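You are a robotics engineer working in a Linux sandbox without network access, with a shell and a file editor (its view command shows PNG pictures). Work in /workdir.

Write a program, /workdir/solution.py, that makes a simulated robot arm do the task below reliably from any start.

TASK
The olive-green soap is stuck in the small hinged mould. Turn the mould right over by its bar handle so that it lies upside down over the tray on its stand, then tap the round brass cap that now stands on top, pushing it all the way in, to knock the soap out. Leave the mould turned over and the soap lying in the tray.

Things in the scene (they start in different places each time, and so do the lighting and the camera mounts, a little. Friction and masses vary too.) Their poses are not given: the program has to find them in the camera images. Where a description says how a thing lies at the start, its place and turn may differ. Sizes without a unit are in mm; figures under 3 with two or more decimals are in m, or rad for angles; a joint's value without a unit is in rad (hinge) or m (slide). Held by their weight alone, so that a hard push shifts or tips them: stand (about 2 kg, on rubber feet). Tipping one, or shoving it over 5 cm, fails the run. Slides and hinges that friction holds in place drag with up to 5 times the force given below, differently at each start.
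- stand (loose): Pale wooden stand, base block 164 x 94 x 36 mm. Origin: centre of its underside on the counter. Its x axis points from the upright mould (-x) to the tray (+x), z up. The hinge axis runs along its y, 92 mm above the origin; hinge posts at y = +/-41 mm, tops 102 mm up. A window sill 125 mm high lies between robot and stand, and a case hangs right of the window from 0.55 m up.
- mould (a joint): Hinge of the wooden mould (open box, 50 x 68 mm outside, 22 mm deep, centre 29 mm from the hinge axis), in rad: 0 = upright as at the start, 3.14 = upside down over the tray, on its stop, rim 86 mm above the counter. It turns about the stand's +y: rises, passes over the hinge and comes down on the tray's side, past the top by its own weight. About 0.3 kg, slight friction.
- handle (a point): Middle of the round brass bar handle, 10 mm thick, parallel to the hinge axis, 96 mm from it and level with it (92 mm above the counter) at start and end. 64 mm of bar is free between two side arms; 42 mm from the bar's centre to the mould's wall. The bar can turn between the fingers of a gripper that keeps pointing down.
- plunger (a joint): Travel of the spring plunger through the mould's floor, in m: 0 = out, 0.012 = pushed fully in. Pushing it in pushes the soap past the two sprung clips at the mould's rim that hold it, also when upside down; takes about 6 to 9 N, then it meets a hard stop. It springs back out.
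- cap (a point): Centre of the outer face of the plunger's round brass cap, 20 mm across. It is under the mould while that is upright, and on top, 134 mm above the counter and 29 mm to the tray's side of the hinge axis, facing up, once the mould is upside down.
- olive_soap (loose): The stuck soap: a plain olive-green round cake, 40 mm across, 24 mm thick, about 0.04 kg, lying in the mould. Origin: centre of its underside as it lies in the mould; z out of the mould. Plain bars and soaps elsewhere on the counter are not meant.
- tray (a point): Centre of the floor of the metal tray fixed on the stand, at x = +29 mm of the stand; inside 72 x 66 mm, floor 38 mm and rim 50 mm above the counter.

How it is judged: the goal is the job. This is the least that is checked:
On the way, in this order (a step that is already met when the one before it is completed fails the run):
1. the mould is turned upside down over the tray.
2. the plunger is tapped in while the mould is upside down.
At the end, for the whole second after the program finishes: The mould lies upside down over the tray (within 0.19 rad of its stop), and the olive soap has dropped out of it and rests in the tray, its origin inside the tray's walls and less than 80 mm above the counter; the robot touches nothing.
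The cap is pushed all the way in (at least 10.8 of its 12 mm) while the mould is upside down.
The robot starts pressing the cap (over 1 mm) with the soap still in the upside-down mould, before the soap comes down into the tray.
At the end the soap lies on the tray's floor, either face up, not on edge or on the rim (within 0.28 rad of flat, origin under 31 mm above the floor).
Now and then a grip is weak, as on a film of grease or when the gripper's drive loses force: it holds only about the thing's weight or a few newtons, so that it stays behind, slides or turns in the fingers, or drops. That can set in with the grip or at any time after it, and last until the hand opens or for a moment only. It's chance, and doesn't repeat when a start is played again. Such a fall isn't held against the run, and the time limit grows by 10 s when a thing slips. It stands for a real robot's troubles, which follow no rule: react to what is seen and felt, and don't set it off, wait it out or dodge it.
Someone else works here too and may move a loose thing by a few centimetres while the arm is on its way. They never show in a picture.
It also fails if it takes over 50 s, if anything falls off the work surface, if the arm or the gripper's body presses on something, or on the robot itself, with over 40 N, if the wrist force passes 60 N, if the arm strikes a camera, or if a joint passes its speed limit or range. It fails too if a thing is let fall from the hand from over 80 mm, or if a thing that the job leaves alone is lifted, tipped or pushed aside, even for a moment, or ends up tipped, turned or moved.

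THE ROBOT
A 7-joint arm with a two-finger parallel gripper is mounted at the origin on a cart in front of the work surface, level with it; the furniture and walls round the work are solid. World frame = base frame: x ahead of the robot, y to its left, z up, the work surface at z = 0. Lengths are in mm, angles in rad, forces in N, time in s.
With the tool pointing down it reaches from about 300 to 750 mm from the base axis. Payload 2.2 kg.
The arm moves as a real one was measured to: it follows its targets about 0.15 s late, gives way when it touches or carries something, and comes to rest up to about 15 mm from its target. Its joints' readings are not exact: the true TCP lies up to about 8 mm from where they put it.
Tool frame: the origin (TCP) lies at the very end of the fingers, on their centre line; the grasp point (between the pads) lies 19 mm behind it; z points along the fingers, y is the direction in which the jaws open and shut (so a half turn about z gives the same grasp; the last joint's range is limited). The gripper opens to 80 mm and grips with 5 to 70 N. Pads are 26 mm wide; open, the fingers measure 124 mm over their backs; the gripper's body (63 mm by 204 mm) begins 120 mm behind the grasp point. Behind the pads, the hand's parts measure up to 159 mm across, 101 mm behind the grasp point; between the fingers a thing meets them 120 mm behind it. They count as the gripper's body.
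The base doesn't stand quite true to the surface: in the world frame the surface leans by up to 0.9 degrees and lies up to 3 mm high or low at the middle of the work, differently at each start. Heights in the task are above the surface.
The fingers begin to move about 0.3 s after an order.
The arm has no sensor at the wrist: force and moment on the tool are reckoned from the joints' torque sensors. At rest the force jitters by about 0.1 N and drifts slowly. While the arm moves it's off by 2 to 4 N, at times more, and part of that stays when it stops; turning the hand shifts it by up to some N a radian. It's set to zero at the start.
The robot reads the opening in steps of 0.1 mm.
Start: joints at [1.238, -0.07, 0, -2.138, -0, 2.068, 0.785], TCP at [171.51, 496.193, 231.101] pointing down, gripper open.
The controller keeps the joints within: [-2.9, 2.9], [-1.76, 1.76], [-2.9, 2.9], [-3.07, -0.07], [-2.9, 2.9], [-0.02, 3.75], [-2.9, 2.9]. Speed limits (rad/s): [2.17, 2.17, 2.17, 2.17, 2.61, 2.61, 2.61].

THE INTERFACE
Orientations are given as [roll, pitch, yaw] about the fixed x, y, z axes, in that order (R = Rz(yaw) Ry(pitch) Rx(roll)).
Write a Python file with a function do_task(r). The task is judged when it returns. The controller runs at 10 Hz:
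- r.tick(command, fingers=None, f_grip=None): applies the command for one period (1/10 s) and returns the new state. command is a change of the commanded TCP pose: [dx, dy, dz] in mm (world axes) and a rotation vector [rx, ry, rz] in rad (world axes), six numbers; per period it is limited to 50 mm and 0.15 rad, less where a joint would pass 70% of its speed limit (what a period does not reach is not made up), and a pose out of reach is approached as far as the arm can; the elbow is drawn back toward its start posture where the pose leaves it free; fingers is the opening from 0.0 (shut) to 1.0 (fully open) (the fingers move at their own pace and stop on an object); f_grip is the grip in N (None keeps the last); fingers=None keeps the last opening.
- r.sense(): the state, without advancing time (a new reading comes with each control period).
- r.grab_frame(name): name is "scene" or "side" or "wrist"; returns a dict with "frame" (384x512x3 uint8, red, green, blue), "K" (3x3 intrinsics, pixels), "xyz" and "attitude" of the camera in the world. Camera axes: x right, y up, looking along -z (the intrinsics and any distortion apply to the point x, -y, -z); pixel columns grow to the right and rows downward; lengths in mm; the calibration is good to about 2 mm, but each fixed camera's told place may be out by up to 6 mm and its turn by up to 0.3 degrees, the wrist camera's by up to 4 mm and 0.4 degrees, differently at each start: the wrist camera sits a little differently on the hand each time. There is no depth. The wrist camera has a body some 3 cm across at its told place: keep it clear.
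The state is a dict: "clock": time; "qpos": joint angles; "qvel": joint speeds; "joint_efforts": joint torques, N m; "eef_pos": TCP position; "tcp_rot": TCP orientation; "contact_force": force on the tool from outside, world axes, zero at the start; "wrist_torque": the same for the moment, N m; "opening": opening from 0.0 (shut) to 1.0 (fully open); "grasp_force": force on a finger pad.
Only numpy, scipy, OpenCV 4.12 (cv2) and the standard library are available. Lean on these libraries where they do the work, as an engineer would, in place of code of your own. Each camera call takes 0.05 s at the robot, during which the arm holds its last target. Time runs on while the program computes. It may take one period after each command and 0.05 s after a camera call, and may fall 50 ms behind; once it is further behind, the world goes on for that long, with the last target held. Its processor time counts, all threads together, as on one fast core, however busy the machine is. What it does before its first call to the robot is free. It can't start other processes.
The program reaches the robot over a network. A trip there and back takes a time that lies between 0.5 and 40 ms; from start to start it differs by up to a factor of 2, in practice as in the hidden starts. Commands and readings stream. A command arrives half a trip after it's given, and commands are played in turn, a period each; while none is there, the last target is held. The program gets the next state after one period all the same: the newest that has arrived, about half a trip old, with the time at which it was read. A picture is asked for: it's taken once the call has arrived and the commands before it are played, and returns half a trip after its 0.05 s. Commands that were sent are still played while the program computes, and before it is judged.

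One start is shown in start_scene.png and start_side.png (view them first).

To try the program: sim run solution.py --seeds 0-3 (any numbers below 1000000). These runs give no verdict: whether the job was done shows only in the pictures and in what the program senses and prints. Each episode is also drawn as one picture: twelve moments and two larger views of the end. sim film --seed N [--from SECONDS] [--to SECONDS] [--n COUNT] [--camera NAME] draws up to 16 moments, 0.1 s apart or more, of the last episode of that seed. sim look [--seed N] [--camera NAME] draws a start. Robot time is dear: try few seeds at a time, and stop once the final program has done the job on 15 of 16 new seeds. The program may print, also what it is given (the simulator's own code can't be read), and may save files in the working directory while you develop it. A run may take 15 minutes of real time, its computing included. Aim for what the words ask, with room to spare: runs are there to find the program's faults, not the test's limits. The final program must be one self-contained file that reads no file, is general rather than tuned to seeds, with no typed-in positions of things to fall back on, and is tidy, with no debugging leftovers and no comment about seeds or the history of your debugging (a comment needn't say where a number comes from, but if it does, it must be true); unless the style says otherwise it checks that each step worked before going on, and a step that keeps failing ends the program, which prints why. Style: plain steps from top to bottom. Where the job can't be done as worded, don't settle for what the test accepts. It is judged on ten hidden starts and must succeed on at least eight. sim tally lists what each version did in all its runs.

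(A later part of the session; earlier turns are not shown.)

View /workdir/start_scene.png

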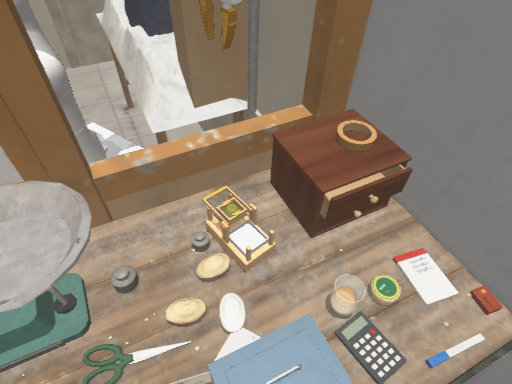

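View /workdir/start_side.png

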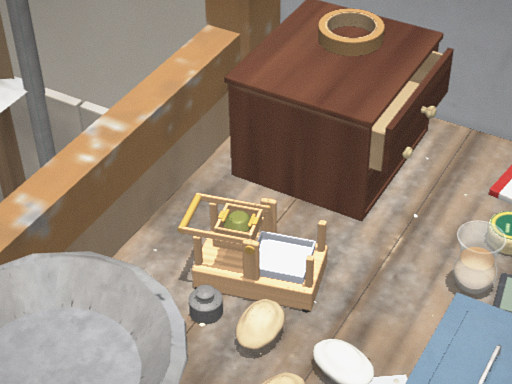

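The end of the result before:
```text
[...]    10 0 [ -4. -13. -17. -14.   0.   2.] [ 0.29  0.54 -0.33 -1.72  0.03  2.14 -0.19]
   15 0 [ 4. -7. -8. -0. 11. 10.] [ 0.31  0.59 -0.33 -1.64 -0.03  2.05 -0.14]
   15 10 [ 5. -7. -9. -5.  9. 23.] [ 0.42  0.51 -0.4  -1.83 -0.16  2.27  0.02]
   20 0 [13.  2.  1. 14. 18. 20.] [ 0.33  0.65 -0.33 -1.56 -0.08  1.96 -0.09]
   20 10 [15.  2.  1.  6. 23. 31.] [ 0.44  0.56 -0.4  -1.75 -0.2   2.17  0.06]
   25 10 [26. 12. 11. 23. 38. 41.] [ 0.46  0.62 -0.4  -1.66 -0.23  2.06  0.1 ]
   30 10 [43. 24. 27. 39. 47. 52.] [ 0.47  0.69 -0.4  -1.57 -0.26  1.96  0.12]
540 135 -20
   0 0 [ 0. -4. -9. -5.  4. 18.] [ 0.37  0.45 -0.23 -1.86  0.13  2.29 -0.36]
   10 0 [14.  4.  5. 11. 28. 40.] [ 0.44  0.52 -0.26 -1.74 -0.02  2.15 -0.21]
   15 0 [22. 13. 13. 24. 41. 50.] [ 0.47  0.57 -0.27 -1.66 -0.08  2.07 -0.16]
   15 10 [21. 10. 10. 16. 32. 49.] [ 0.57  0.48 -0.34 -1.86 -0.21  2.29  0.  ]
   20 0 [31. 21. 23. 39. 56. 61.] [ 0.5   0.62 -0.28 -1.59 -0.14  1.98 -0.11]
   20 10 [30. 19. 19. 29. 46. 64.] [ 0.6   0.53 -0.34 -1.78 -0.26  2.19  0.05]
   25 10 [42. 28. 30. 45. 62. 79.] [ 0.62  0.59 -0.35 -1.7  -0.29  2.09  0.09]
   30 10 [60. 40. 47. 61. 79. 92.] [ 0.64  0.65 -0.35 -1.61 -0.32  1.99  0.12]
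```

```bash
cd /workdir; cat > p3.py <<'E'
import numpy as np, pickle
from scipy.spatial.transform import Rotation as Ro
np.set_printoptions(precision=2,suppress=True,linewidth=200)
def ori(yaw,side,back):
    yaw,side,back=np.radians([yaw,side,back])
    return Ro.from_euler('z',yaw)*Ro.from_euler('y',-back)*Ro.from_euler('x',-side)*Ro.from_euler('xyz',[np.pi,0,np.pi/2])
def do_task(r):
    s=r.sense(); C={'p':s['eef_pos'].copy(),'R':Ro.from_euler('xyz',s['tcp_rot'])}
    out=[];log=[]
    def go(p,R,T,f=None,hold=4,pic=False):
        p=np.array(p,float);n=int(T*10)
        d=np.r_[p-C['p'],(R*C['R'].inv()).as_rotvec()]
        u=np.diff((1-np.cos(np.linspace(0,np.pi,n+1)))/2)
        for k in list(u)+[0]*hold: s=r.tick(d*k,f)
        C['R']=R;C['p']=p
        if pic:
            o={n:r.grab_frame(n) for n in ("scene","side","wrist")};o['s']=r.sense();out.append(o)
        return s
    pol=lambda r_,h,z:[r_*np.cos(h),r_*np.sin(h),z]
    go([480,140,190],ori(-26,20,0),3,pic=True)
    go([448,142,130],ori(-26,20,0),1,pic=True)
    go([448,142,130],ori(-26,20,0),.8,0.,pic=True)
    go([460,150,220],ori(-26,0,0),1,pic=True)
    R=ori(-26,0,0)
    for r_,z,h in ((525,150,14),(510,235,13.5),(565,170,14),(610,200,13),(660,200,12)):
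        h=np.radians(h);go(pol(r_,h+.02,z),R,1,hold=0);s=go(pol(r_,h,z),R,.4,hold=3);t0=s['joint_efforts'][0];L=[]
        for i in range(70):
            h-=.0018;s=go(pol(r_,h,z),R,.1,hold=0);L.append(s)
            if abs(s['joint_efforts'][0]-t0)>1.2:break
        for k in range(4):
            h+=.008;L.append(go(pol(r_,h,z),R,.1,hold=0))
        log.append(L);print(r_,z,i)
        for s in L[-9:]:print(s['eef_pos'],s['qpos'],s['joint_efforts'],s['contact_force'])
        pickle.dump((out,log),open('d/p3.pkl','wb'))
        go(pol(r_,np.radians(15),z),R,.6,hold=0)
E
sim run p3.py --seeds 0;python3 -c "
from u import *
o,l=pickle.load(open('d/p3.pkl','rb'))
g=lambda i,n:cv2.resize(o[i][n]['frame'][...,::-1],None,fx=2,fy=2,interpolation=cv2.INTER_CUBIC)
cv2.imwrite('m.png',np.vstack([np.hstack([g(i,'wrist') for i in (0,1)]),np.hstack([g(2,'wrist'),g(2,'side')])]))"
```

View /workdir/m.png

```text
seed 0: stopped at 22.29 s: the arm or the gripper's body pressed on something with over 40 N (arm forearm on shopfront_c2) (22.29 s)
  peaks (forces smoothed over 0.04 s; joint_speed as a share of its limit): {'wrist_N': 4.7, 'joint_speed': 0.24}
  printed:
    525 150 5
    [503.7  124.58 150.98] [ 0.35  0.01 -0.1  -2.26 -0.02  2.26 -0.06] [ -1.87 -28.59  -0.19  22.53   1.44   3.19  -0.37] [-0.08 -0.13  0.38]
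    [503.73 124.44 150.98] [ 0.35  0.01 -0.1  -2.26 -0.02  2.26 -0.06] [ -2.28 -28.6   -0.58  22.51   1.4    3.14  -0.38] [0.09 0.1  0.37]
    [503.78 124.22 150.98] [ 0.35  0.01 -0.1  -2.26 -0.02  2.26 -0.07] [ -2.61 -28.59  -0.89  22.52   1.39   3.16  -0.37] [-0.05  0.06  0.37]
    [503.88 123.87 151.01] [ 0.34  0.01 -0.1  -2.26 -0.02  2.26 -0.07] [ -2.76 -28.5   -1.02  22.41   1.38   3.09  -0.38] [0.15 0.1  0.51]
    [504.08 123.21 151.13] [ 0.34  0.01 -0.09 -2.26 -0.02  2.26 -0.07] [ -2.91 -28.42  -1.19  22.4    1.34   3.14  -0.38] [-0.12  0.32  0.54]
    [504.36 122.32 151.29] [ 0.34  0.01 -0.09 -2.26 -0.02  2.26 -0.07] [ -3.01 -28.18  -1.27  22.27   1.27   3.12  -0.38] [-0.2   0.48  0.73]
    [504.47 122.08 151.45] [ 0.33  0.01 -0.09 -2.26 -0.02  2.26 -0.07] [ -1.58 -28.28   0.11  22.27   1.37   3.06  -0.31] [0.07 0.44 0.34]
    [504.25 123.14 151.56] [ 0.33  0.01 -0.08 -2.26 -0.02  2.26 -0.07] [ -0.18 -28.4    1.48  22.41   1.52   3.14  -0.14] [ 0.25 -0.58  0.19]
    [503.46 126.34 151.56] [ 0.33  0.01 -0.08 -2.26 -0.02  2.26 -0.07] [  0.33 -28.8    1.79  22.86   1.77   3.25   0.14] [-0.01 -1.78 -0.59]
    510 235 69
    [510.44  61.54 232.58] [ 0.17 -0.12 -0.05 -2.19 -0.01  2.09 -0.19] [ -2.01 -27.02  -0.34  23.37   0.64   1.37  -0.47] [ 0.95  1.96 -0.09]
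    [510.55  60.62 232.59] [ 0.17 -0.12 -0.05 -2.19 -0.01  2.09 -0.19] [ -2.05 -27.02  -0.35  23.36   0.62   1.38  -0.49] [ 0.88  2.01 -0.01]
    [510.65  59.7  232.58] [ 0.17 -0.12 -0.05 -2.19 -0.01  2.09 -0.19] [ -1.94 -27.16  -0.27  23.54   0.67   1.41  -0.47] [ 0.85  1.83 -0.35]
    [510.76  58.79 232.58] [ 0.16 -0.12 -0.05 -2.19 -0.01  2.09 -0.19] [ -1.77 -27.1   -0.1   23.54   0.75   1.46  -0.44] [ 0.67  1.39 -0.1 ]
    [510.86  57.87 232.58] [ 0.16 -0.12 -0.05 -2.19 -0.01  2.09 -0.2 ] [ -1.77 -27.16  -0.08  23.39   0.75   1.31  -0.47] [ 1.22  1.46 -0.36]
    [510.97  56.95 232.58] [ 0.16 -0.12 -0.05 -2.19 -0.01  2.09 -0.2 ] [ -1.74 -27.18  -0.08  23.36   0.75   1.28  -0.49] [ 1.39  1.47 -0.4 ]
    [510.98  56.85 232.59] [ 0.16 -0.12 -0.04 -2.19 -0.01  2.09 -0.2 ] [ -0.64 -27.2    1.05  23.33   0.91   1.24  -0.36] [ 1.63  0.85 -0.57]
    [510.66  59.66 232.6 ] [ 0.16 -0.12 -0.04 -2.19 -0.01  2.09 -0.2 ] [ -0.16 -26.92   1.07  23.2    1.32   1.31  -0.06] [ 1.26 -0.19  0.14]
    [510.15  63.88 232.62] [ 0.16 -0.12 -0.03 -2.19 -0.01  2.09 -0.2 ] [  0.23 -26.9    1.07  23.39   1.7    1.45   0.21] [ 0.98 -1.22  0.19]
seed 0 drawn, picture: /workdir/pics/film_12_0.png
1 run
```

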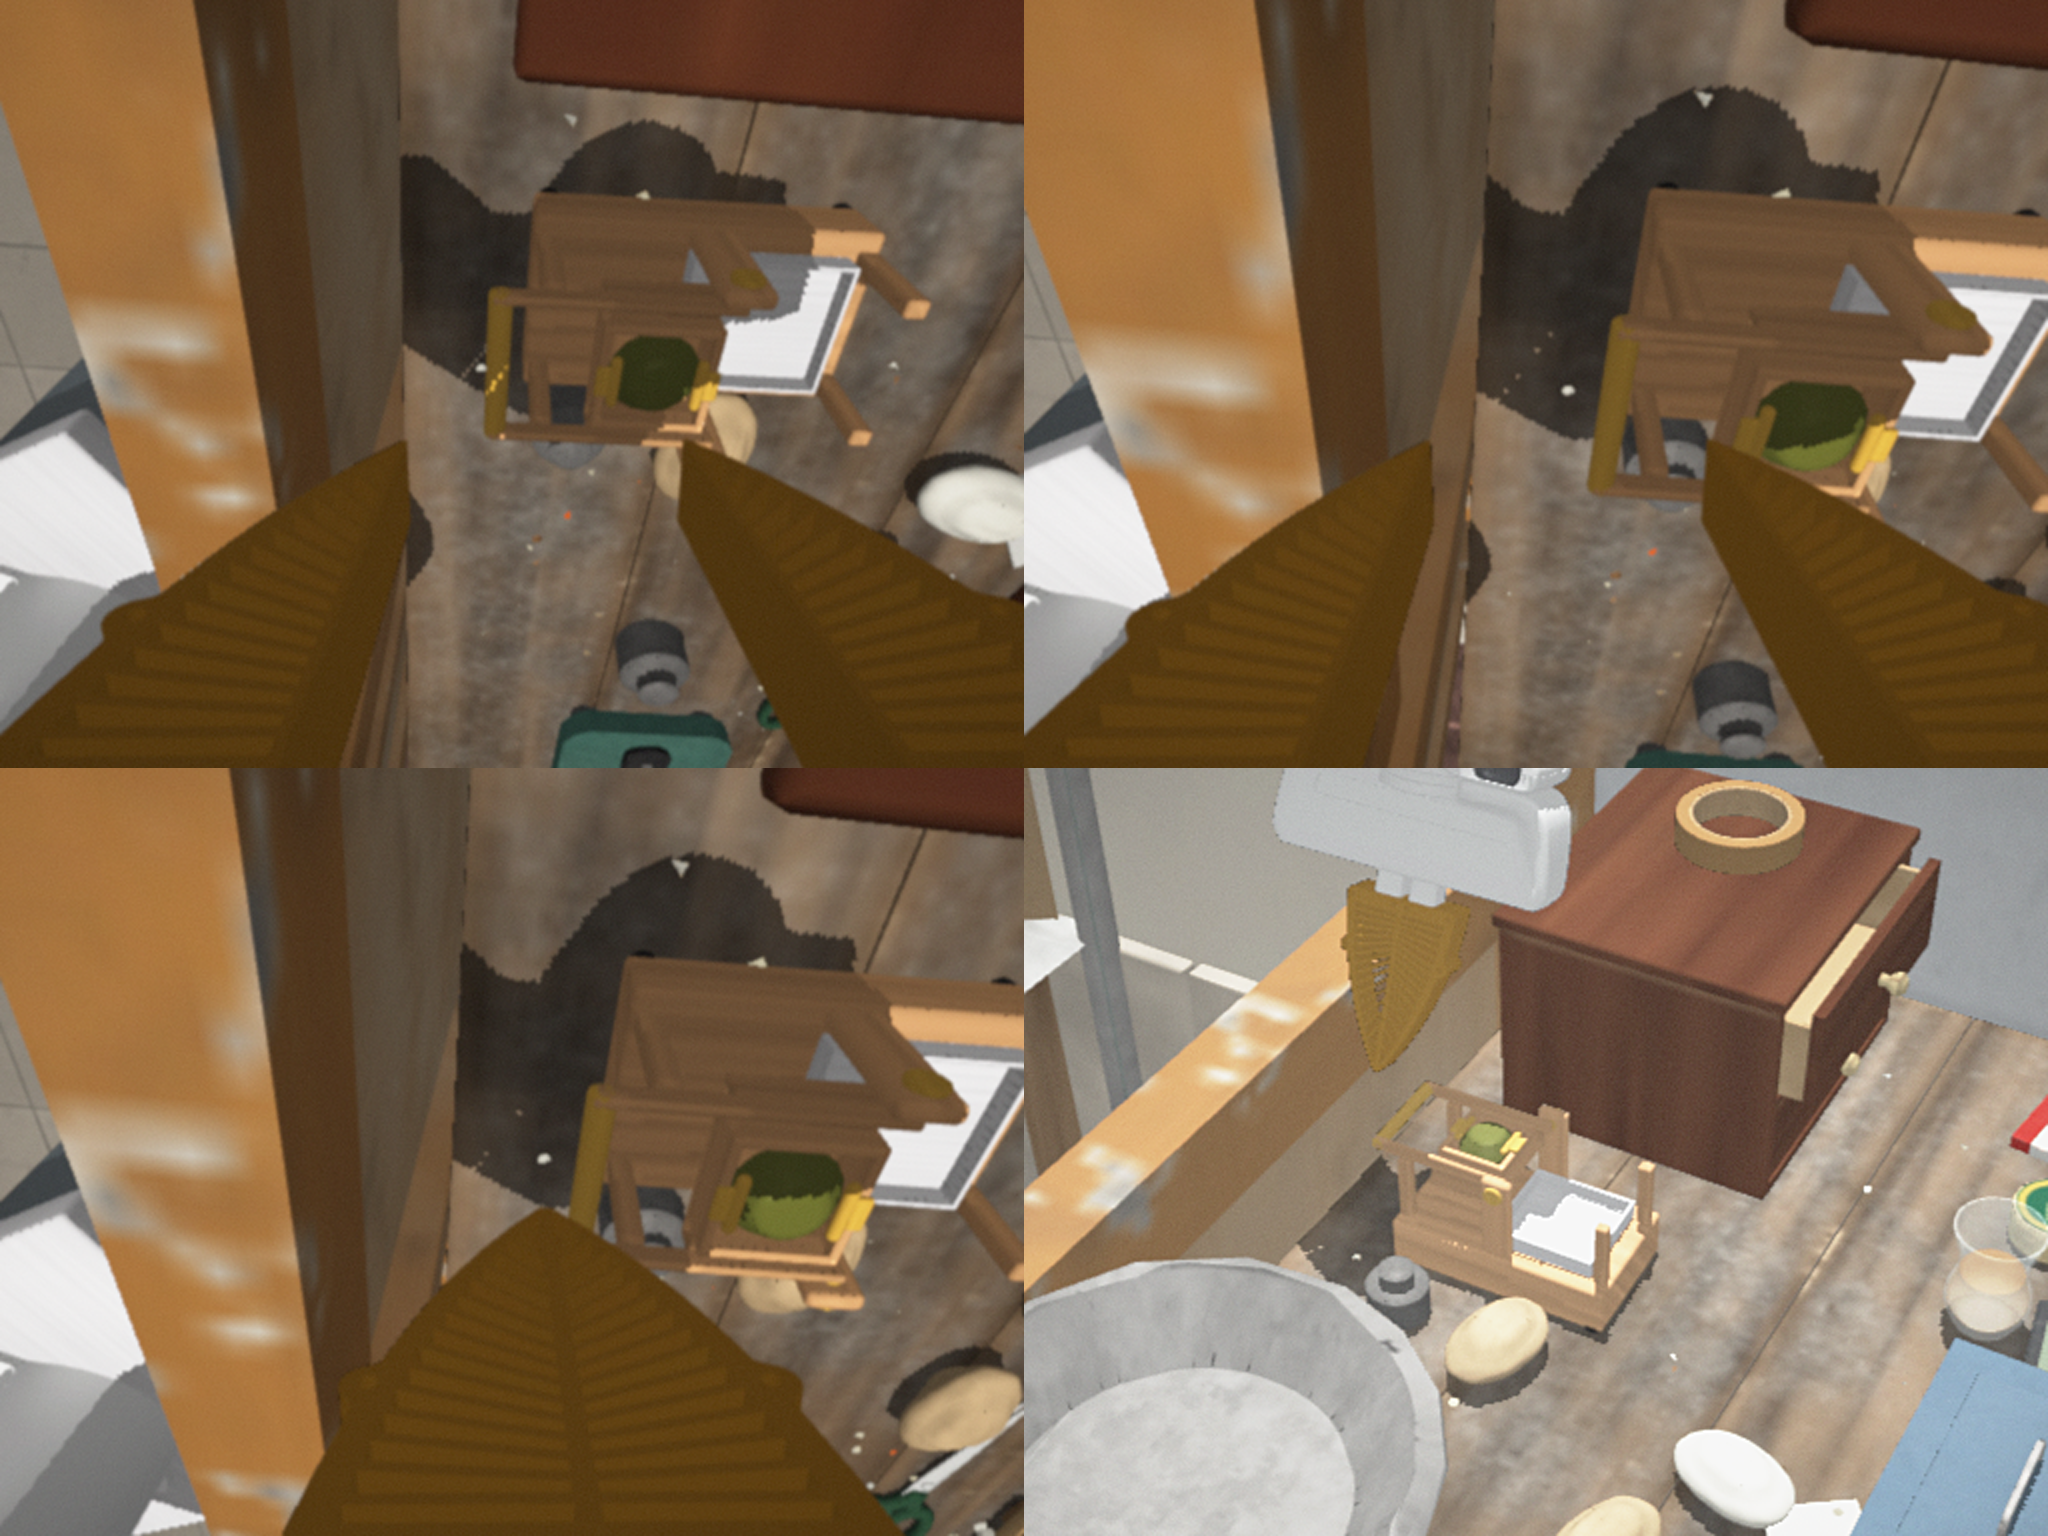

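```bash
cd /workdir; cat > fake.py <<'E'
from u import *
class Fake:
    def __init__(s,w,k): s.q=Q0.copy();s.w=np.array(w);s.k=k;s.t=0;s.H=[];s.P=[];T=fk(s.q)[-1];s.p=T[:3,3].copy();s.R=Ro.from_matrix(T[:3,:3])
    def sense(s): return dict(clock=s.t,qpos=s.q,eef_pos=s.p.copy(),tcp_rot=s.R.as_euler('xyz'),joint_efforts=np.zeros(7),contact_force=np.zeros(3),opening=1)
    def tick(s,c,f=None,g=None):
        s.p=s.p+c[:3];s.R=Ro.from_rotvec(c[3:])*s.R;s.q=step(s.q,s.p,s.R,s.w,s.k);s.t+=.1;s.H.append((s.t,s.p,s.q));return s.sense()
    def grab_frame(s,n):
        s.t+=.087
        if n=='wrist': s.P.append(s.q)
def step(q,p,R,w,k):
    for i in range(3):
        F=fk(q);T=F[-1]
        J=np.array([np.r_[np.cross(f[:3,2],T[:3,3]-f[:3,3])/1000,f[:3,2]] for f in F[:7]]).T
        e=np.r_[(p-T[:3,3])/1000,(R*Ro.from_matrix(T[:3,:3]).inv()).as_rotvec()]
        P=np.linalg.pinv(J);q=q+P@e+(i==0)*k*(np.eye(7)-P@J)@(w*(Q0-q))
    return q
def run(fn,w,k,cut=None):
    src=open(fn).read().replace('pickle.dump(','(lambda *a:0)(').replace("open('d/","str('").replace(",'wb')",")")
    if cut: src=src.split(cut)[0]
    g={'print':lambda *a:0};exec(src,g);r=Fake(w,k);g['do_task'](r);return r
if __name__=='__main__':
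    o3,l=pickle.load(open('d/p3.pkl','rb'));o2=pickle.load(open('d/p2.pkl','rb'))
    print([x['s']['qpos'][2].round(3) for x in o2+o3]);print([L[-1]['clock'] for L in l],[s['qpos'][2].round(3) for s in l[1][::8]])
    for w in ([0,1,1,1,1,1,1],[0,1,1,1,1,1,0],[0,0,1,0,0,0,0],[1]*7):
        for k in (.002,.02,.05,.1):
            print(w,k,np.array([q[2] for q in run('p2.py',w,k).P+run('p3.py',w,k,'    R=ori(-26,0,0)').P]))
E
python3 fake.py; sim film --seed 0 --from 20 --to 22.3 --n 4 --camera side
```

```text
[np.float64(-0.037), np.float64(-0.062), np.float64(-0.175), np.float64(-0.206), np.float64(-0.193), np.float64(-0.248), np.float64(-0.159), np.float64(-0.119), np.float64(-0.123)]
[11.1667, 20.8667] [np.float64(-0.048), np.float64(-0.048), np.float64(-0.048), np.float64(-0.047), np.float64(-0.047), np.float64(-0.046), np.float64(-0.046), np.float64(-0.046), np.float64(-0.046), np.float64(-0.039)]
[0, 1, 1, 1, 1, 1, 1] 0.002 [-0.02 -0.03 -0.15 -0.26 -0.34 -0.43 -0.41 -0.4  -0.45]
[0, 1, 1, 1, 1, 1, 1] 0.02 [-0.03 -0.05 -0.16 -0.24 -0.27 -0.36 -0.29 -0.26 -0.28]
[0, 1, 1, 1, 1, 1, 1] 0.05 [-0.05 -0.07 -0.16 -0.2  -0.19 -0.27 -0.17 -0.12 -0.15]
[0, 1, 1, 1, 1, 1, 1] 0.1 [-0.07 -0.09 -0.14 -0.14 -0.11 -0.16 -0.06 -0.02 -0.09]
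[0, 1, 1, 1, 1, 1, 0] 0.002 [-0.02 -0.03 -0.15 -0.27 -0.35 -0.43 -0.41 -0.4  -0.45]
[0, 1, 1, 1, 1, 1, 0] 0.02 [-0.03 -0.05 -0.16 -0.25 -0.29 -0.36 -0.3  -0.27 -0.29]
[0, 1, 1, 1, 1, 1, 0] 0.05 [-0.05 -0.07 -0.17 -0.21 -0.21 -0.28 -0.19 -0.15 -0.15]
[0, 1, 1, 1, 1, 1, 0] 0.1 [-0.07 -0.09 -0.15 -0.16 -0.14 -0.18 -0.09 -0.06 -0.07]
[0, 0, 1, 0, 0, 0, 0] 0.002 [-0.02 -0.03 -0.15 -0.26 -0.34 -0.43 -0.41 -0.4  -0.45]
[0, 0, 1, 0, 0, 0, 0] 0.02 [-0.02 -0.02 -0.13 -0.21 -0.25 -0.36 -0.3  -0.27 -0.28]
[0, 0, 1, 0, 0, 0, 0] 0.05 [-0.01 -0.02 -0.1  -0.15 -0.16 -0.27 -0.18 -0.13 -0.14]
[0, 0, 1, 0, 0, 0, 0] 0.1 [-0.01 -0.01 -0.07 -0.1  -0.09 -0.17 -0.08 -0.04 -0.06]
[1, 1, 1, 1, 1, 1, 1] 0.002 [-0.02 -0.03 -0.15 -0.27 -0.35 -0.43 -0.42 -0.42 -0.47]
[1, 1, 1, 1, 1, 1, 1] 0.02 [-0.03 -0.04 -0.16 -0.27 -0.34 -0.42 -0.4  -0.4  -0.45]
[1, 1, 1, 1, 1, 1, 1] 0.05 [-0.04 -0.05 -0.16 -0.26 -0.33 -0.41 -0.39 -0.38 -0.46]
[1, 1, 1, 1, 1, 1, 1] 0.1 [-0.05 -0.06 -0.16 -0.25 -0.31 -0.4  -0.38 -0.38 -0.48]
picture: /workdir/pics/part_1_0.png
```

```bash
cd /workdir; cat > c2.py <<'E'
from fake import *
from clr import *
w=np.array([0,1,1,1,1,1,1]);k=.05
o3,l=pickle.load(open('d/p3.pkl','rb'));o2=pickle.load(open('d/p2.pkl','rb'))
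r=run('p1.py',w,k);R=ori(np.radians(-26),0,0)
q=r.H[-22][2]
for u in np.linspace(0,.66,9): q=step(q,np.array([444,142,120])+u*np.array([112,-52,40]),R,w,k)
qa=q
q=l[1][-1]['qpos'];pol=lambda r_,h,z:np.array([r_*np.cos(h),r_*np.sin(h),z])
for h in np.linspace(.13,.26,6): q=step(q,pol(510,h,235),R,w,k)
for u in np.linspace(0,.75,7): q=step(q,pol(506+55*u,.26,235-65*u),R,w,k)
qb=q
im=np.full((900,1200,3),255,'u1');px=lambda P:np.int32(np.c_[P[:,0]*3+60,300-P[:,1]*3])
def draw(q,col):
    F=fk(q);T=F[3];print(q,T[:3,3],F[-1][:3,3])
    for L,T in (L4[:96],T),(L4[96:],T),(L5,F[4]): cv2.polylines(im,[cv2.convexHull(px(L@T[:3,:3].T+T[:3,3]))],True,col)
draw(qa,(0,0,255));draw(qb,(255,0,255));draw(l[0][-4]['qpos'],(0,160,0));draw(l[1][-4]['qpos'],(0,160,0));draw(o2[-1]['s']['qpos'],(0,160,0));draw(o3[0]['s']['qpos'],(160,160,0))
cv2.polylines(im,[px(POST),px(CASE)],True,(0,0,0));cv2.imwrite('m.png',im)
E
python3 c2.py
```

View /workdir/m.png

```text
[ 0.3  0.  -0.1 -2.2  0.   2.3 -0.1] [ 93.1  21.1 645.3] [517.9 107.7 146.4]
[ 0.2  0.   0.  -2.1 -0.   2.2 -0.1] [ 91.9  24.2 645.5] [528.9 140.7 186.2]
[ 0.3  0.  -0.1 -2.3 -0.   2.3 -0.1] [ 83.9  21.4 647.9] [504.4 122.3 151.3]
[ 0.2 -0.1 -0.  -2.2 -0.   2.1 -0.2] [ 44.8   3.5 656.5] [511.   57.  232.6]
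[ 0.7  0.4 -0.2 -1.4 -0.1  0.4  0.7] [154.9 114.1 596.9] [258.7 131.5 454.3]
[ 0.7  0.1 -0.2 -2.  -0.2  1.9  0.2] [103.3  53.2 638.2] [478.9 145.6 188. ]
```

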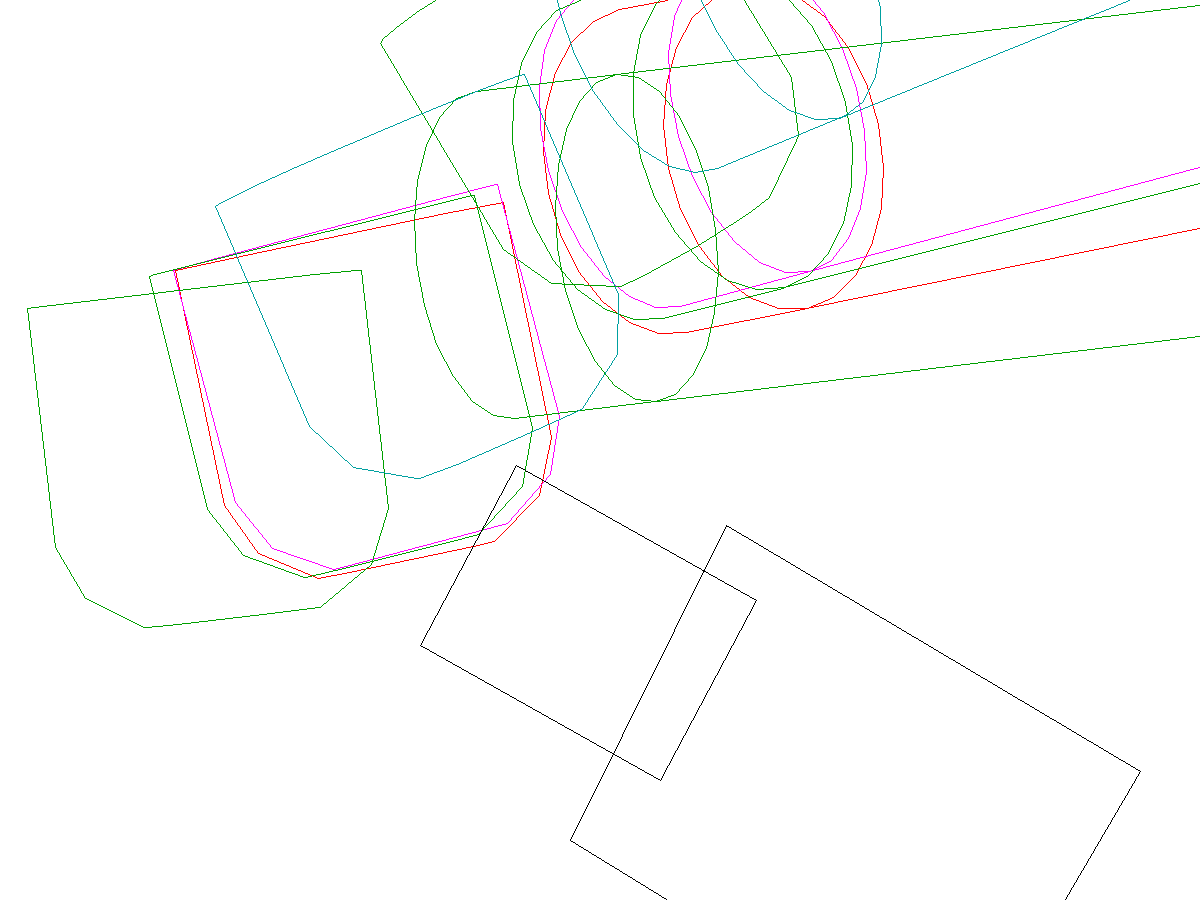

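```bash
cd /workdir; sed -i 's/^POST=.*/POST=np.array([[157,-58],[234,-102],[200,-160],[125,-115.]])/; s/^CASE=.*/CASE=np.array([[225,-62],[360,-142],[300,-260],[170,-180.]])/' clr.py
cat > c3.py <<'E'
from fake import *
from clr import *
np.set_printoptions(precision=2,suppress=True,linewidth=200)
w=np.array([0,1,1,1,1,1,1]);k=.05
o3,l=pickle.load(open('d/p3.pkl','rb'))
A=np.array([.51,.86,0]);N=np.array([.86,-.51,0])
for P in (tri((o3[0]['wrist'],(259,39)),(o3[1]['wrist'],(393,22))),tri((o3[0]['wrist'],(258,36)),(o3[0]['side'],(235,76))),onz(o3[0]['wrist'],(511,61),175)): print(P,P@A,P@N)
def boxd(P):
    P=np.atleast_2d(P);d=np.c_[478-P@A,P[:,2]-183,np.maximum(305-P@N,P@N-570)]
    return (np.linalg.norm(np.maximum(d,0),axis=1)+np.minimum(d.max(1),0)).min()
for X,Y,yaw in ((538,92,-26),(525,55,-33),(595,55,-35),(550,25,-35),(540,135,-20),(600,110,-20)):
      print(X,Y,yaw,X*.51+Y*.86)
      for side,back in ((15,0),(20,0),(20,12),(25,-15),(25,0),(25,12),(25,25),(30,0),(30,12)):
        q=Q0;res=[];cam=[];hd=[]
        for th in np.radians([0,30,60,90,120,150,180]):
            R=ori(*np.radians([yaw,side,back]));p=np.array([X,Y,92])+Ro.from_euler('z',np.radians(yaw)).apply([-96*np.cos(th),0,96*np.sin(th)])+R.apply([0,0,14])
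            if th==0:q=ik(q,p,R,30,0)
            for i in range(20): q=step(q,p,R,w,.3)
            res.append(clear(q).min());cam.append(min(boxd(p+R.apply([80,-8,-185]))-20,boxd(p+R.apply([[32,y,-139] for y in (-102,0,102)]))))
            F=fk(q);hd.append(np.degrees(np.arctan2(F[4][1,3],F[4][0,3])))
        print('  ',side,back,np.round(res),np.round(cam),np.round(hd),q)
E
python3 c3.py
```

```text
[520.8  244.13 187.26] 475.5576379720534 323.3801519861417
[517.04 245.38 185.48] 474.71732289340883 319.5101811719913
[621.21 180.48 175.  ] 472.0311771984307 442.1953018959899
538 92 -26 353.5
   15 0 [  0.  -1.  -7. -16. -19. -17. -21.] [ 35.  82. 117. 129. 116.  81.  33.] [21. 21. 18. 15. 12. 10.  9.] [ 0.1   0.52  0.07 -1.71 -0.28  2.06 -0.01]
   20 0 [  4.   3.  -3. -11.  -3.  -7.  -7.] [ 22.  70. 105. 118. 105.  70.  22.] [23. 22. 20. 17. 14. 12. 11.] [ 0.17  0.57  0.03 -1.63 -0.32  1.97  0.02]
   20 12 [14. 11.  6. -2. -8.  4.  6.] [ 29.  68. 101. 109.  95.  66.  18.] [27. 26. 23. 20. 17. 14. 13.] [ 0.27  0.46 -0.05 -1.84 -0.47  2.19  0.23]
   25 -15 [17.  7.  7. -1.  2. 14. 21.] [ 8. 48. 72. 82. 69. 56.  8.] [20. 20. 17. 15. 12. 11. 10.] [ 0.15  0.85  0.04 -1.15 -0.23  1.54 -0.16]
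   25 0 [13.  6.  1.  2. 10.  3. 10.] [ 11.  58.  93. 106.  93.  58.  10.] [25. 24. 22. 19. 16. 14. 13.] [ 0.23  0.63 -0.01 -1.55 -0.35  1.87  0.05]
   25 12 [19. 16. 10.  4.  6. 17. 17.] [19. 56. 89. 98. 84. 54.  6.] [29. 28. 25. 22. 18. 16. 15.] [ 0.33  0.52 -0.09 -1.76 -0.48  2.08  0.25]
   25 25 [29. 23. 18. 11.  7. 20. 35.] [37. 56. 79. 81. 64. 43. -5.] [33. 32. 29. 25. 21. 18. 17.] [ 0.48  0.46 -0.2  -1.93 -0.69  2.24  0.54]
   30 0 [29. 18. 14. 18. 18. 20. 28.] [-2. 45. 80. 93. 80. 45. -3.] [26. 26. 23. 20. 17. 15. 14.] [ 0.29  0.69 -0.05 -1.45 -0.37  1.78  0.06]
   30 12 [33. 21. 15. 14. 23. 27. 31.] [11. 43. 76. 88. 73. 41. -7.] [30. 29. 27. 23. 20. 18. 17.] [ 0.39  0.58 -0.12 -1.68 -0.49  1.98  0.27]
525 55 -33 315.05
   15 0 [ -6.  -6. -11. -24. -35. -31. -37.] [ 45.  88. 122. 135. 123.  91.  50.] [18. 17. 15. 11.  8.  6.  5.] [ 0.02  0.47  0.07 -1.79 -0.27  2.08  0.04]
   20 0 [ -3.  -4. -11. -20. -22. -23. -26.] [ 29.  74. 108. 121. 109.  76.  34.] [20. 19. 16. 13. 10.  8.  7.] [ 0.09  0.52  0.03 -1.71 -0.31  1.98  0.07]
   20 12 [  8.   5.   0. -10. -18. -16.  -9.] [ 25.  69. 104. 117. 105.  71.  29.] [24. 23. 20. 16. 13. 10.  9.] [ 0.21  0.42 -0.05 -1.91 -0.46  2.19  0.28]
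   25 -15 [ -0. -10. -12. -16. -25. -15.  -9.] [ 12.  58.  93. 106.  93.  59.  16.] [17. 16. 13. 10.  8.  6.  5.] [ 0.05  0.78  0.06 -1.28 -0.22  1.58 -0.1 ]
   25 0 [  1.  -1.  -7. -15.  -6. -13. -14.] [ 13.  60.  94. 107.  95.  61.  17.] [21. 21. 18. 15. 11.  9.  8.] [ 0.15  0.58 -0.   -1.63 -0.34  1.89  0.09]
   25 12 [ 13.   9.   3.  -5. -11.   1.   1.] [  9.  55.  90. 103.  91.  57.  13.] [25. 25. 22. 18. 14. 12. 11.] [ 0.26  0.48 -0.09 -1.83 -0.48  2.08  0.3 ]
   25 25 [23. 18. 12.  3. -2.  3. 20.] [16. 47. 80. 93. 80. 46.  5.] [30. 29. 26. 22. 18. 15. 13.] [ 0.41  0.42 -0.2  -1.98 -0.68  2.22  0.59]
   30 0 [16.  4. -2.  0.  3. -3.  4.] [-2. 45. 80. 93. 81. 46.  1.] [23. 22. 20. 16. 13. 11. 10.] [ 0.2   0.64 -0.04 -1.54 -0.36  1.79  0.11]
   30 12 [22. 13.  7.  1.  6. 11. 11.] [-6. 41. 76. 89. 77. 42. -3.] [27. 26. 23. 20. 16. 14. 13.] [ 0.31  0.54 -0.12 -1.74 -0.48  1.98  0.32]
595 55 -35 350.75
   15 0 [ -8. -16. -22. -17. -26. -27. -21.] [ 33.  81. 117. 130. 117.  82.  36.] [16. 15. 13. 10.  7.  5.  4.] [ 0.04  0.68  0.05 -1.43 -0.25  1.94  0.02]
   20 0 [  7.  -3.  -7.  -7. -17. -10.  -4.] [ 22.  70. 105. 118. 105.  70.  24.] [18. 17. 15. 12.  9.  7.  6.] [ 0.1   0.75  0.01 -1.32 -0.28  1.83  0.04]
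   20 12 [12.  2. -4. -6. -1. -7. -3.] [18. 60. 86. 99. 90. 65. 18.] [21. 21. 18. 15. 12.  9.  8.] [ 0.2   0.62 -0.07 -1.59 -0.41  2.07  0.22]
   25 -15 [-1. -6. -8. -0. 14.  8. -9.] [  8.  56.  81. 103.  91.  62.  32.] [ 15.  14.  12.   9.   7.   4. -23.] [-16.88 103.67 -85.59 119.65 -94.57 123.65 -24.  ]
   25 0 [22. 14. 12.  2. -1.  8. 14.] [ 10.  58.  93. 106.  93.  58.  13.] [19. 18. 16. 13. 10.  8.  8.] [ 0.15  0.83 -0.03 -1.2  -0.3   1.72  0.04]
   25 12 [28. 15.  9. 12.  8.  6. 14.] [ 6. 49. 76. 89. 79. 54.  6.] [23. 22. 20. 16. 13. 11. 10.] [ 0.25  0.69 -0.1  -1.48 -0.42  1.96  0.24]
   25 25 [41. 23. 14. 13. 22. 21. 27.] [-5. 43. 51. 63. 56. 42. -5.] [27. 26. 23. 20. 16. 14. 13.] [ 0.39  0.61 -0.21 -1.68 -0.58  2.14  0.49]
   30 0 [29. 26. 19. 11. 17. 26. 31.] [-3. 45. 80. 93. 80. 45.  2.] [21. 20. 18. 15. 12. 10.  9.] [ 0.2   0.92 -0.08 -1.05 -0.31  1.6   0.04]
   30 12 [47. 32. 27. 25. 18. 24. 32.] [-7. 38. 66. 79. 69. 41. -7.] [24. 23. 21. 18. 15. 12. 12.] [ 0.29  0.77 -0.13 -1.36 -0.42  1.84  0.24]
550 25 -35 302.0
   15 0 [-16. -18. -24. -34. -35. -45. -46.] [ 51.  92. 126. 139. 128.  98.  61.] [14. 14. 11.  8.  5.  3.  2.] [-0.02  0.54  0.07 -1.68 -0.27  2.04  0.01]
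   20 0 [-12. -14. -20. -29. -26. -34. -32.] [ 35.  77. 111. 125. 114.  82.  45.] [16. 15. 13.  9.  7.  4.  4.] [ 0.04  0.59  0.03 -1.6  -0.31  1.95  0.04]
   20 12 [ -1.  -4. -10. -18. -26. -18. -20.] [ 30.  72. 106. 120. 109.  77.  41.] [20. 19. 16. 13.  9.  7.  6.] [ 0.15  0.48 -0.06 -1.82 -0.45  2.17  0.24]
   25 -15 [ -9. -11. -18. -29. -25. -16. -11.] [ 18.  61.  95. 109.  97.  66.  34.] [13. 12. 10.  7.  5.  3.  2.] [ 0.02  0.88  0.04 -1.11 -0.22  1.51 -0.14]
   25 0 [ -4. -10. -16. -16. -17. -24. -17.] [ 18.  62.  97. 110.  98.  67.  29.] [18. 17. 14. 11.  8.  6.  5.] [ 0.1   0.65 -0.01 -1.51 -0.34  1.85  0.06]
   25 12 [  5.   1.  -5. -13. -12.  -9. -10.] [ 14.  57.  92. 105.  94.  62.  25.] [21. 21. 18. 14. 11.  9.  8.] [ 0.21  0.54 -0.09 -1.73 -0.47  2.06  0.26]
   25 25 [17. 11.  4. -4. -9.  3. 10.] [ 5. 47. 81. 95. 83. 52. 18.] [26. 25. 22. 18. 14. 11. 10.] [ 0.35  0.48 -0.2  -1.9  -0.67  2.22  0.54]
   30 0 [12.  1. -4.  1. -8. -7.  1.] [ 2. 47. 82. 95. 83. 51. 13.] [19. 18. 16. 13. 10.  8.  7.] [ 0.16  0.72 -0.05 -1.42 -0.36  1.75  0.07]
   30 12 [18.  6.  0. -3.  6.  1.  4.] [-2. 42. 77. 91. 79. 46. 10.] [23. 22. 19. 16. 13. 10.  9.] [ 0.26  0.6  -0.12 -1.64 -0.48  1.95  0.28]
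540 135 -20 391.5
   15 0 [ 8.  7.  2. -6. -0. -1. -1.] [ 32.  73. 106. 118. 105.  69.  22.] [25. 25. 22. 19. 17. 15. 14.] [ 0.18  0.55  0.07 -1.66 -0.29  2.04 -0.04]
   20 0 [13. 11.  6.  3. 16. 10. 16.] [ 21.  65.  99. 112.  99.  64.  16.] [27. 27. 24. 21. 18. 16. 16.] [ 0.25  0.6   0.03 -1.58 -0.32  1.95 -0.  ]
   20 12 [21. 19. 14.  8.  6. 21. 22.] [ 39.  75. 100. 105.  80.  46.  13.] [31. 30. 27. 24. 21. 19. 18.] [ 0.35  0.49 -0.05 -1.8  -0.47  2.18  0.2 ]
   25 -15 [30. 24. 23. 16. 26. 40. 48.] [ 1. 27. 62. 75. 62. 31.  5.] [25. 24. 22. 19. 17. 16. 15.] [ 0.24  0.91  0.03 -1.06 -0.24  1.5  -0.19]
   25 0 [27. 17. 13. 18. 25. 25. 33.] [ 10.  57.  92. 105.  92.  57.   9.] [29. 28. 26. 23. 20. 18. 17.] [ 0.31  0.66 -0.01 -1.49 -0.35  1.86  0.02]
   25 12 [30. 23. 18. 13. 22. 33. 36.] [29. 66. 90. 96. 71. 36.  6.] [32. 32. 29. 26. 23. 20. 20.] [ 0.41  0.55 -0.09 -1.72 -0.48  2.08  0.22]
   25 25 [37. 30. 25. 19. 20. 36. 51.] [45. 73. 87. 83. 46. 16. -5.] [36. 36. 33. 29. 25. 23. 22.] [ 0.55  0.48 -0.2  -1.9  -0.69  2.25  0.51]
   30 0 [43. 32. 29. 36. 36. 43. 51.] [ 1. 49. 80. 93. 80. 45. -3.] [31. 30. 28. 25. 22. 20. 19.] [ 0.37  0.73 -0.05 -1.4  -0.38  1.77  0.03]
   30 12 [46. 32. 26. 29. 40. 45. 53.] [20. 57. 77. 88. 62. 26. -7.] [34. 33. 31. 28. 24. 22. 21.] [ 0.47  0.61 -0.12 -1.64 -0.49  1.98  0.24]
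600 110 -20 400.6
   15 0 [ 1. -6. -9. -0. -5.  1. 11.] [ 26.  70. 105. 117. 105.  69.  21.] [21. 20. 18. 16. 13. 12. 11.] [ 0.16  0.73  0.06 -1.37 -0.28  1.94 -0.12]
   20 0 [15.  6.  6. 13.  8. 19. 28.] [ 16.  64.  99. 112.  99.  64.  16.] [22. 22. 20. 17. 15. 14. 13.] [ 0.22  0.79  0.01 -1.27 -0.31  1.85 -0.09]
   20 12 [15.  9.  5.  5. 18. 14. 22.] [18. 66. 88. 92. 78. 42. 11.] [25. 25. 23. 20. 17. 15. 14.] [ 0.29  0.64 -0.06 -1.57 -0.44  2.13  0.1 ]
   25 -15 [ 21.  17.  18.  29.  53. 114. -15.] [-8. 27. 62. 75. 76. 53.  5.] [ 21.  20.  18.  16.  14. 169.  74.] [-171.21   57.44   21.36  -66.29  -39.25 -147.6    -1.1 ]
   25 0 [32. 22. 22. 22. 26. 38. 46.] [  9.  57.  92. 105.  92.  57.   9.] [24. 24. 22. 19. 17. 15. 15.] [ 0.28  0.86 -0.04 -1.16 -0.33  1.75 -0.08]
   25 12 [31. 19. 16. 22. 28. 31. 40.] [ 6. 54. 78. 84. 69. 34.  2.] [27. 27. 24. 22. 19. 17. 16.] [ 0.35  0.7  -0.1  -1.48 -0.46  2.02  0.12]
   25 25 [37. 23. 18. 18. 31. 39. 48.] [ 8. 44. 64. 57. 42.  8. -5.] [30. 30. 27. 24. 21. 19. 18.] [ 0.48  0.61 -0.21 -1.7  -0.64  2.24  0.39]
   30 0 [46. 40. 38. 34. 44. 56. 63.] [-3. 45. 80. 93. 80. 45. -3.] [26. 25. 23. 21. 19. 17. 16.] [ 0.33  0.94 -0.08 -1.04 -0.35  1.65 -0.08]
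   30 12 [48. 36. 33. 40. 40. 48. 57.] [-7. 41. 69. 75. 61. 26. -7.] [29. 28. 26. 23. 21. 19. 18.] [ 0.4   0.76 -0.13 -1.38 -0.47  1.92  0.13]
```

```bash
cd /workdir; cat > c4.py <<'E'
from fake import *
from clr import *
np.set_printoptions(precision=2,suppress=True,linewidth=200)
o3,l=pickle.load(open('d/p3.pkl','rb'))
for w in ([0,1,1,1,1,1,1],[0,1,1,1,1,1,0]):
    q=l[1][0]['qpos']
    for s in l[1][:-4]: q=step(q,s['eef_pos'],Ro.from_euler('xyz',s['tcp_rot']),np.array(w),.05)
    print(w,q[2],s['qpos'][2])
w=np.array([0,1,1,1,1,1,1])
for X,Y,yaw in ((538,92,-26),(525,55,-33),(525,55,-15),(595,55,-35),(550,25,-35),(540,135,-35),(600,110,-20)):
      print(X,Y,yaw,X*.51+Y*.86)
      for side,back in ((0,0),(10,0),(15,-10),(20,0),(0,-10)):
        q=np.array([.4,0,0,-2.2,0,2.2,2.8]);res=[];q7=[]
        for th in np.radians([0,30,60,90,120,150,180]):
            R=ori(*np.radians([yaw,side,back]))*Ro.from_euler('z',np.pi);p=np.array([X,Y,92])+Ro.from_euler('z',np.radians(yaw)).apply([-96*np.cos(th),0,96*np.sin(th)])+R.apply([0,0,14])
            if th==0:q=ik(q,p,R,30,0)
            for i in range(50 if th==0 else 12): q=step(q,p,R,w,.05)
            res.append(clear(q).min());q7.append(q[6])
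        print('  ',side,back,np.round(res),np.array(q7),q)
E
python3 c4.py
```

```text
[0, 1, 1, 1, 1, 1, 1] -0.11745740590166381 -0.04547637756736136
[0, 1, 1, 1, 1, 1, 0] -0.040019874822112216 -0.04547637756736136
538 92 -26 353.5
   0 0 [ -1.   6.  -0. -17. -28. -21.   0.] [3.1  3.08 3.03 2.98 2.91 2.84 2.78] [ 0.36  0.42 -0.3  -1.91  0.17  2.31  2.78]
   10 0 [  3.   1.  -4. -10.  -6.  14.  29.] [3.26 3.23 3.17 3.1  3.01 2.94 2.89] [ 0.52  0.52 -0.43 -1.79  0.08  2.16  2.89]
   15 -10 [16.  9.  6. 10. 27. 30. 38.] [3.1  3.09 3.04 2.96 2.88 2.83 2.81] [ 0.47  0.7  -0.44 -1.48  0.14  1.84  2.81]
   20 0 [24. 17. 13. 16. 32. 50. 62.] [3.33 3.3  3.24 3.14 3.05 2.98 2.95] [ 0.64  0.64 -0.55 -1.64  0.04  2.    2.95]
   0 -10 [-12. -10. -16. -25. -22. -10.  -5.] [2.92 2.94 2.91 2.86 2.8  2.74 2.7 ] [ 0.31  0.54 -0.31 -1.69  0.27  2.04  2.7 ]
525 55 -33 315.05
   0 0 [ -1.   9.   2. -17. -37. -40. -22.] [3.17 3.14 3.09 3.04 2.98 2.91 2.85] [ 0.25  0.36 -0.26 -2.    0.13  2.34  2.85]
   10 0 [ -5.  -1.  -6. -19. -23. -12.   7.] [3.33 3.3  3.24 3.16 3.08 3.01 2.96] [ 0.43  0.46 -0.4  -1.87  0.04  2.19  2.96]
   15 -10 [ 3. -4. -8. -8.  5.  9. 16.] [3.16 3.15 3.1  3.03 2.94 2.89 2.86] [ 0.41  0.63 -0.44 -1.59  0.14  1.87  2.86]
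   20 0 [13.  6.  0. -0.  8. 29. 41.] [3.39 3.37 3.3  3.21 3.12 3.05 3.01] [ 0.58  0.59 -0.54 -1.72  0.02  2.02  3.01]
   0 -10 [-15. -11. -19. -33. -40. -27. -25.] [2.99 3.   2.97 2.92 2.86 2.79 2.74] [ 0.23  0.48 -0.3  -1.8   0.26  2.09  2.74]
525 55 -15 315.05
   0 0 [  2.  14.   5. -17. -39. -36. -15.] [2.79 2.77 2.74 2.72 2.69 2.65 2.59] [ 0.25  0.39 -0.21 -1.94  0.11  2.33  2.59]
   10 0 [ -1.   8.   1. -17. -25. -12.   9.] [3.04 2.99 2.94 2.9  2.85 2.79 2.74] [ 0.41  0.45 -0.32 -1.87 -0.03  2.23  2.74]
   15 -10 [ -6.  -9. -13. -11.   6.  17.  28.] [2.94 2.92 2.88 2.81 2.74 2.69 2.66] [ 0.45  0.63 -0.41 -1.59  0.05  1.92  2.66]
   20 0 [-1.  2. -3. -9. -3. 23. 40.] [3.2  3.15 3.08 3.01 2.94 2.88 2.84] [ 0.57  0.54 -0.45 -1.77 -0.11  2.12  2.84]
   0 -10 [-16. -12. -19. -34. -34. -21. -14.] [2.7  2.7  2.69 2.65 2.61 2.56 2.53] [ 0.26  0.53 -0.26 -1.71  0.2   2.04  2.53]
595 55 -35 350.75
   0 0 [ -6. -12. -18. -21. -16.  -7.  -1.] [3.12 3.13 3.08 3.   2.92 2.85 2.8 ] [ 0.35  0.58 -0.41 -1.69  0.28  2.21  2.8 ]
   10 0 [16.  7.  3.  6. 19. 19. 26.] [3.22 3.22 3.16 3.07 2.98 2.93 2.9 ] [ 0.44  0.69 -0.49 -1.53  0.19  2.04  2.9 ]
   15 -10 [37. 26. 25. 24. 17. 20. 24.] [3.08 3.07 3.02 2.96 2.91 2.89 2.88] [ 0.29  0.88 -0.39 -1.14  0.18  1.68  2.88]
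   20 0 [54. 43. 41. 49. 46. 45. 51.] [3.26 3.24 3.17 3.08 3.01 2.98 2.98] [ 0.48  0.82 -0.54 -1.33  0.12  1.85  2.98]
   0 -10 [ -8. -15. -20. -20. -17. -20. -12.] [2.95 2.97 2.95 2.89 2.83 2.79 2.76] [ 0.21  0.69 -0.33 -1.45  0.32  1.95  2.76]
550 25 -35 302.0
   0 0 [-13.  -8. -15. -31. -45. -38. -23.] [3.13 3.12 3.07 3.01 2.94 2.86 2.8 ] [ 0.25  0.44 -0.33 -1.9   0.18  2.3   2.8 ]
   10 0 [-11. -11. -16. -26. -22.  -5.   3.] [3.28 3.26 3.2  3.11 3.03 2.96 2.91] [ 0.4   0.53 -0.45 -1.77  0.1   2.15  2.91]
   15 -10 [ 2. -5. -9. -6.  2.  1.  9.] [3.11 3.1  3.05 2.98 2.9  2.85 2.83] [ 0.34  0.71 -0.44 -1.46  0.16  1.82  2.83]
   20 0 [13.  5.  1.  3. 18. 25. 35.] [3.33 3.31 3.24 3.15 3.06 2.99 2.96] [ 0.52  0.66 -0.56 -1.61  0.06  1.98  2.96]
   0 -10 [-24. -23. -30. -42. -41. -35. -33.] [2.95 2.97 2.94 2.89 2.82 2.76 2.72] [ 0.19  0.55 -0.32 -1.68  0.28  2.04  2.72]
540 135 -35 391.5
   0 0 [  8.   5.   1. -10. -13.  -5.  19.] [3.34 3.33 3.28 3.2  3.11 3.03 2.96] [ 0.48  0.43 -0.38 -1.92  0.21  2.31  2.96]
   10 0 [26. 17. 11.  9. 15. 35. 48.] [3.42 3.41 3.35 3.26 3.17 3.09 3.04] [ 0.62  0.55 -0.51 -1.76  0.15  2.12  3.04]
   15 -10 [43. 31. 27. 32. 40. 40. 46.] [3.24 3.24 3.19 3.11 3.04 2.99 2.97] [ 0.5   0.71 -0.45 -1.46  0.21  1.8   2.97]
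   20 0 [63. 49. 44. 49. 63. 70. 78.] [3.43 3.41 3.35 3.26 3.17 3.11 3.08] [ 0.69  0.7  -0.59 -1.56  0.13  1.91  3.08]
   0 -10 [  5.  -2.  -9. -12. -11.   3.   8.] [3.13 3.15 3.12 3.05 2.98 2.91 2.86] [ 0.39  0.53 -0.35 -1.73  0.32  2.07  2.86]
600 110 -20 400.6
   0 0 [ 1. -5. -9. -7.  9. 15. 22.] [2.93 2.94 2.9  2.83 2.76 2.7  2.67] [ 0.42  0.63 -0.37 -1.59  0.26  2.17  2.67]
   10 0 [22. 14. 13. 21. 38. 42. 51.] [3.07 3.06 3.   2.92 2.84 2.79 2.78] [ 0.51  0.73 -0.46 -1.45  0.16  2.04  2.78]
   15 -10 [49. 39. 42. 46. 46. 50. 54.] [2.94 2.93 2.88 2.82 2.78 2.76 2.77] [ 0.37  0.95 -0.36 -1.    0.14  1.65  2.77]
   20 0 [57. 47. 48. 62. 68. 71. 77.] [3.14 3.12 3.05 2.96 2.89 2.85 2.86] [ 0.57  0.85 -0.51 -1.28  0.08  1.88  2.86]
   0 -10 [ 3. -3. -5.  5.  6. 10. 18.] [2.79 2.81 2.78 2.74 2.69 2.67 2.66] [ 0.29  0.78 -0.29 -1.3   0.28  1.88  2.66]
```

```bash
cd /workdir; cat > c5.py <<'E'
from fake import *
from clr import *
from multiprocessing import Pool
np.set_printoptions(precision=2,suppress=True,linewidth=200)
w=np.array([0,1,1,1,1,1,0])
A=np.array([.51,.86,0]);N=np.array([.86,-.51,0])
def sd(d): return (np.linalg.norm(np.maximum(d,0),axis=1)+np.minimum(d.max(1),0)).min()
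def boxd(P):
    P=np.atleast_2d(P);return min(sd(np.c_[472-P@A,P[:,2]-186,np.maximum(312-P@N,P@N-570)]),sd(np.c_[P[:,2]-128,np.maximum(160-P@N,P@N-232)]))
BODY=np.array([[32,y,z] for y in np.linspace(-102,102,9) for z in (-139,-170,-200)])
def hand(p,R): return boxd(p+R.apply([80,-8,-185]))-20,boxd(p+R.apply(BODY))
def settle(p,R):
    q=ik(np.array([.4,.5,0,-1.8,-.3,2.1,.2]),p,R,8,0)
    for i in range(8): q=step(q,p,R,w,.6)
    return q
def job(a):
    X,Y,yaw=a;out=[]
    for th in [0,30,60,90,120,150,165,180,None]:
        best=[]
        for side in range(10,41,5):
          for back in range(0,{165:21,180:11,150:36}.get(th,46),5):
            R=ori(*np.radians([yaw,side,back]));Z=Ro.from_euler('z',np.radians(yaw))
            if th is None: p=np.array([X,Y,125])+Z.apply([29,0,0])-R.apply([10,0,0])
            else: t=np.radians(th);p=np.array([X,Y,96])+Z.apply([-96*np.cos(t),0,96*np.sin(t)])+R.apply([0,0,14])
            h=min(hand(p,R))
            if h<0: continue
            q=settle(p,R)
            if not -3<q[3]<-.9: continue
            c=clear(q).min();best.append((min(c,h,30)-.03*(side+back),side,back,c,h))
        out.append('%2d/%2d:%3.0f,%3.0f'%max(best)[1:])
    return f'{a} {X*.51+Y*.86:.0f} '+' | '.join(out)
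if __name__=='__main__':
    for s in Pool(4).map(job,((550,25,-35),(525,55,-33),(525,55,-15),(595,55,-35),(595,55,-15),(538,92,-26),(510,100,-15),(540,135,-35),(540,135,-15),(600,110,-20),(600,110,-35),(560,155,-25))):print(s)
E
OMP_NUM_THREADS=1 python3 c5.py
```

```text
(550, 25, -35) 302 20/30: 13,  9 | 35/20: 25, 24 | 40/ 0: 35, 53 | 40/ 5: 32, 65 | 40/ 0: 30, 53 | 35/20: 28, 25 | 30/20: 18, 19 | 30/ 0: 12,  9 | 35/10: 26, 28
(525, 55, -33) 315 20/25: 17, 21 | 10/30: 32, 67 | 40/ 0: 37, 53 | 40/ 0: 37, 66 | 40/ 0: 35, 53 | 35/10: 28, 29 | 30/10: 18, 20 | 25/10:  9, 12 | 35/ 5: 30, 29
(525, 55, -15) 315 40/ 5: 31, 27 | 10/15: 34,103 | 10/20: 36,127 | 40/ 0: 28, 66 | 35/ 0: 30, 67 | 35/ 0: 35, 32 | 30/ 0: 25, 23 | 25/ 0: 15, 11 | 35/ 0: 32, 30
(595, 55, -35) 351 20/15: 15, 17 | 30/ 0: 35, 46 | 35/ 0: 38, 67 | 35/ 0: 38, 80 | 35/ 0: 43, 67 | 30/ 0: 33, 46 | 30/ 0: 36, 24 | 25/ 0: 23, 14 | 35/ 0: 44, 30
(595, 55, -15) 351 25/25:  8, 13 | 35/ 0: 28, 32 | 35/ 0: 30, 67 | 35/ 0: 39, 80 | 35/ 0: 44, 67 | 30/ 0: 40, 46 | 25/ 0: 30, 36 | 20/ 0: 19, 23 | 35/ 0: 45, 30
(538, 92, -26) 354 25/20: 24, 27 | 35/ 0: 39, 32 | 35/ 0: 36, 67 | 35/ 0: 43, 80 | 35/ 0: 42, 67 | 30/ 0: 32, 46 | 25/15: 29, 30 | 20/10: 16, 20 | 30/ 0: 33, 44
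(510, 100, -15) 346 10/20: 31, 45 | 10/10: 33,114 | 10/15: 36,135 | 40/ 0: 44, 66 | 35/ 0: 43, 67 | 30/ 0: 37, 46 | 25/ 5: 29, 35 | 20/ 5: 21, 22 | 35/ 0: 46, 30
(540, 135, -35) 392 15/20: 29, 34 | 25/ 0: 33, 58 | 30/ 0: 45, 81 | 30/ 0: 43, 94 | 30/ 0: 39, 81 | 30/ 0: 44, 46 | 25/ 0: 30, 35 | 20/ 0: 18, 18 | 25/ 0: 31, 56
(540, 135, -15) 392 25/20: 29, 27 | 30/ 0: 30, 50 | 35/ 0: 46, 69 | 30/ 0: 38, 94 | 25/ 0: 39, 93 | 25/ 0: 41, 58 | 20/ 0: 30, 41 | 15/ 5: 22, 20 | 25/ 0: 39, 56
(600, 110, -20) 401 20/25: 21, 21 | 30/ 0: 46, 46 | 30/ 0: 47, 81 | 25/ 0: 34,106 | 25/ 0: 37, 93 | 20/ 0: 31, 65 | 20/ 0: 35, 41 | 15/ 0: 23, 22 | 25/ 0: 36, 56
(600, 110, -35) 401 15/ 0: 21, 22 | 25/ 0: 43, 58 | 25/ 0: 36, 93 | 30/ 0: 47, 94 | 25/ 0: 33, 93 | 25/ 0: 40, 58 | 25/ 0: 42, 35 | 20/ 0: 29, 17 | 25/ 0: 33, 56
(560, 155, -25) 419 15/20: 27, 33 | 25/ 0: 41, 58 | 25/ 0: 38, 93 | 25/ 0: 46,106 | 20/ 0: 31,100 | 20/ 0: 33, 65 | 20/ 0: 37, 41 | 15/ 0: 25, 22 | 20/ 0: 33, 62
```

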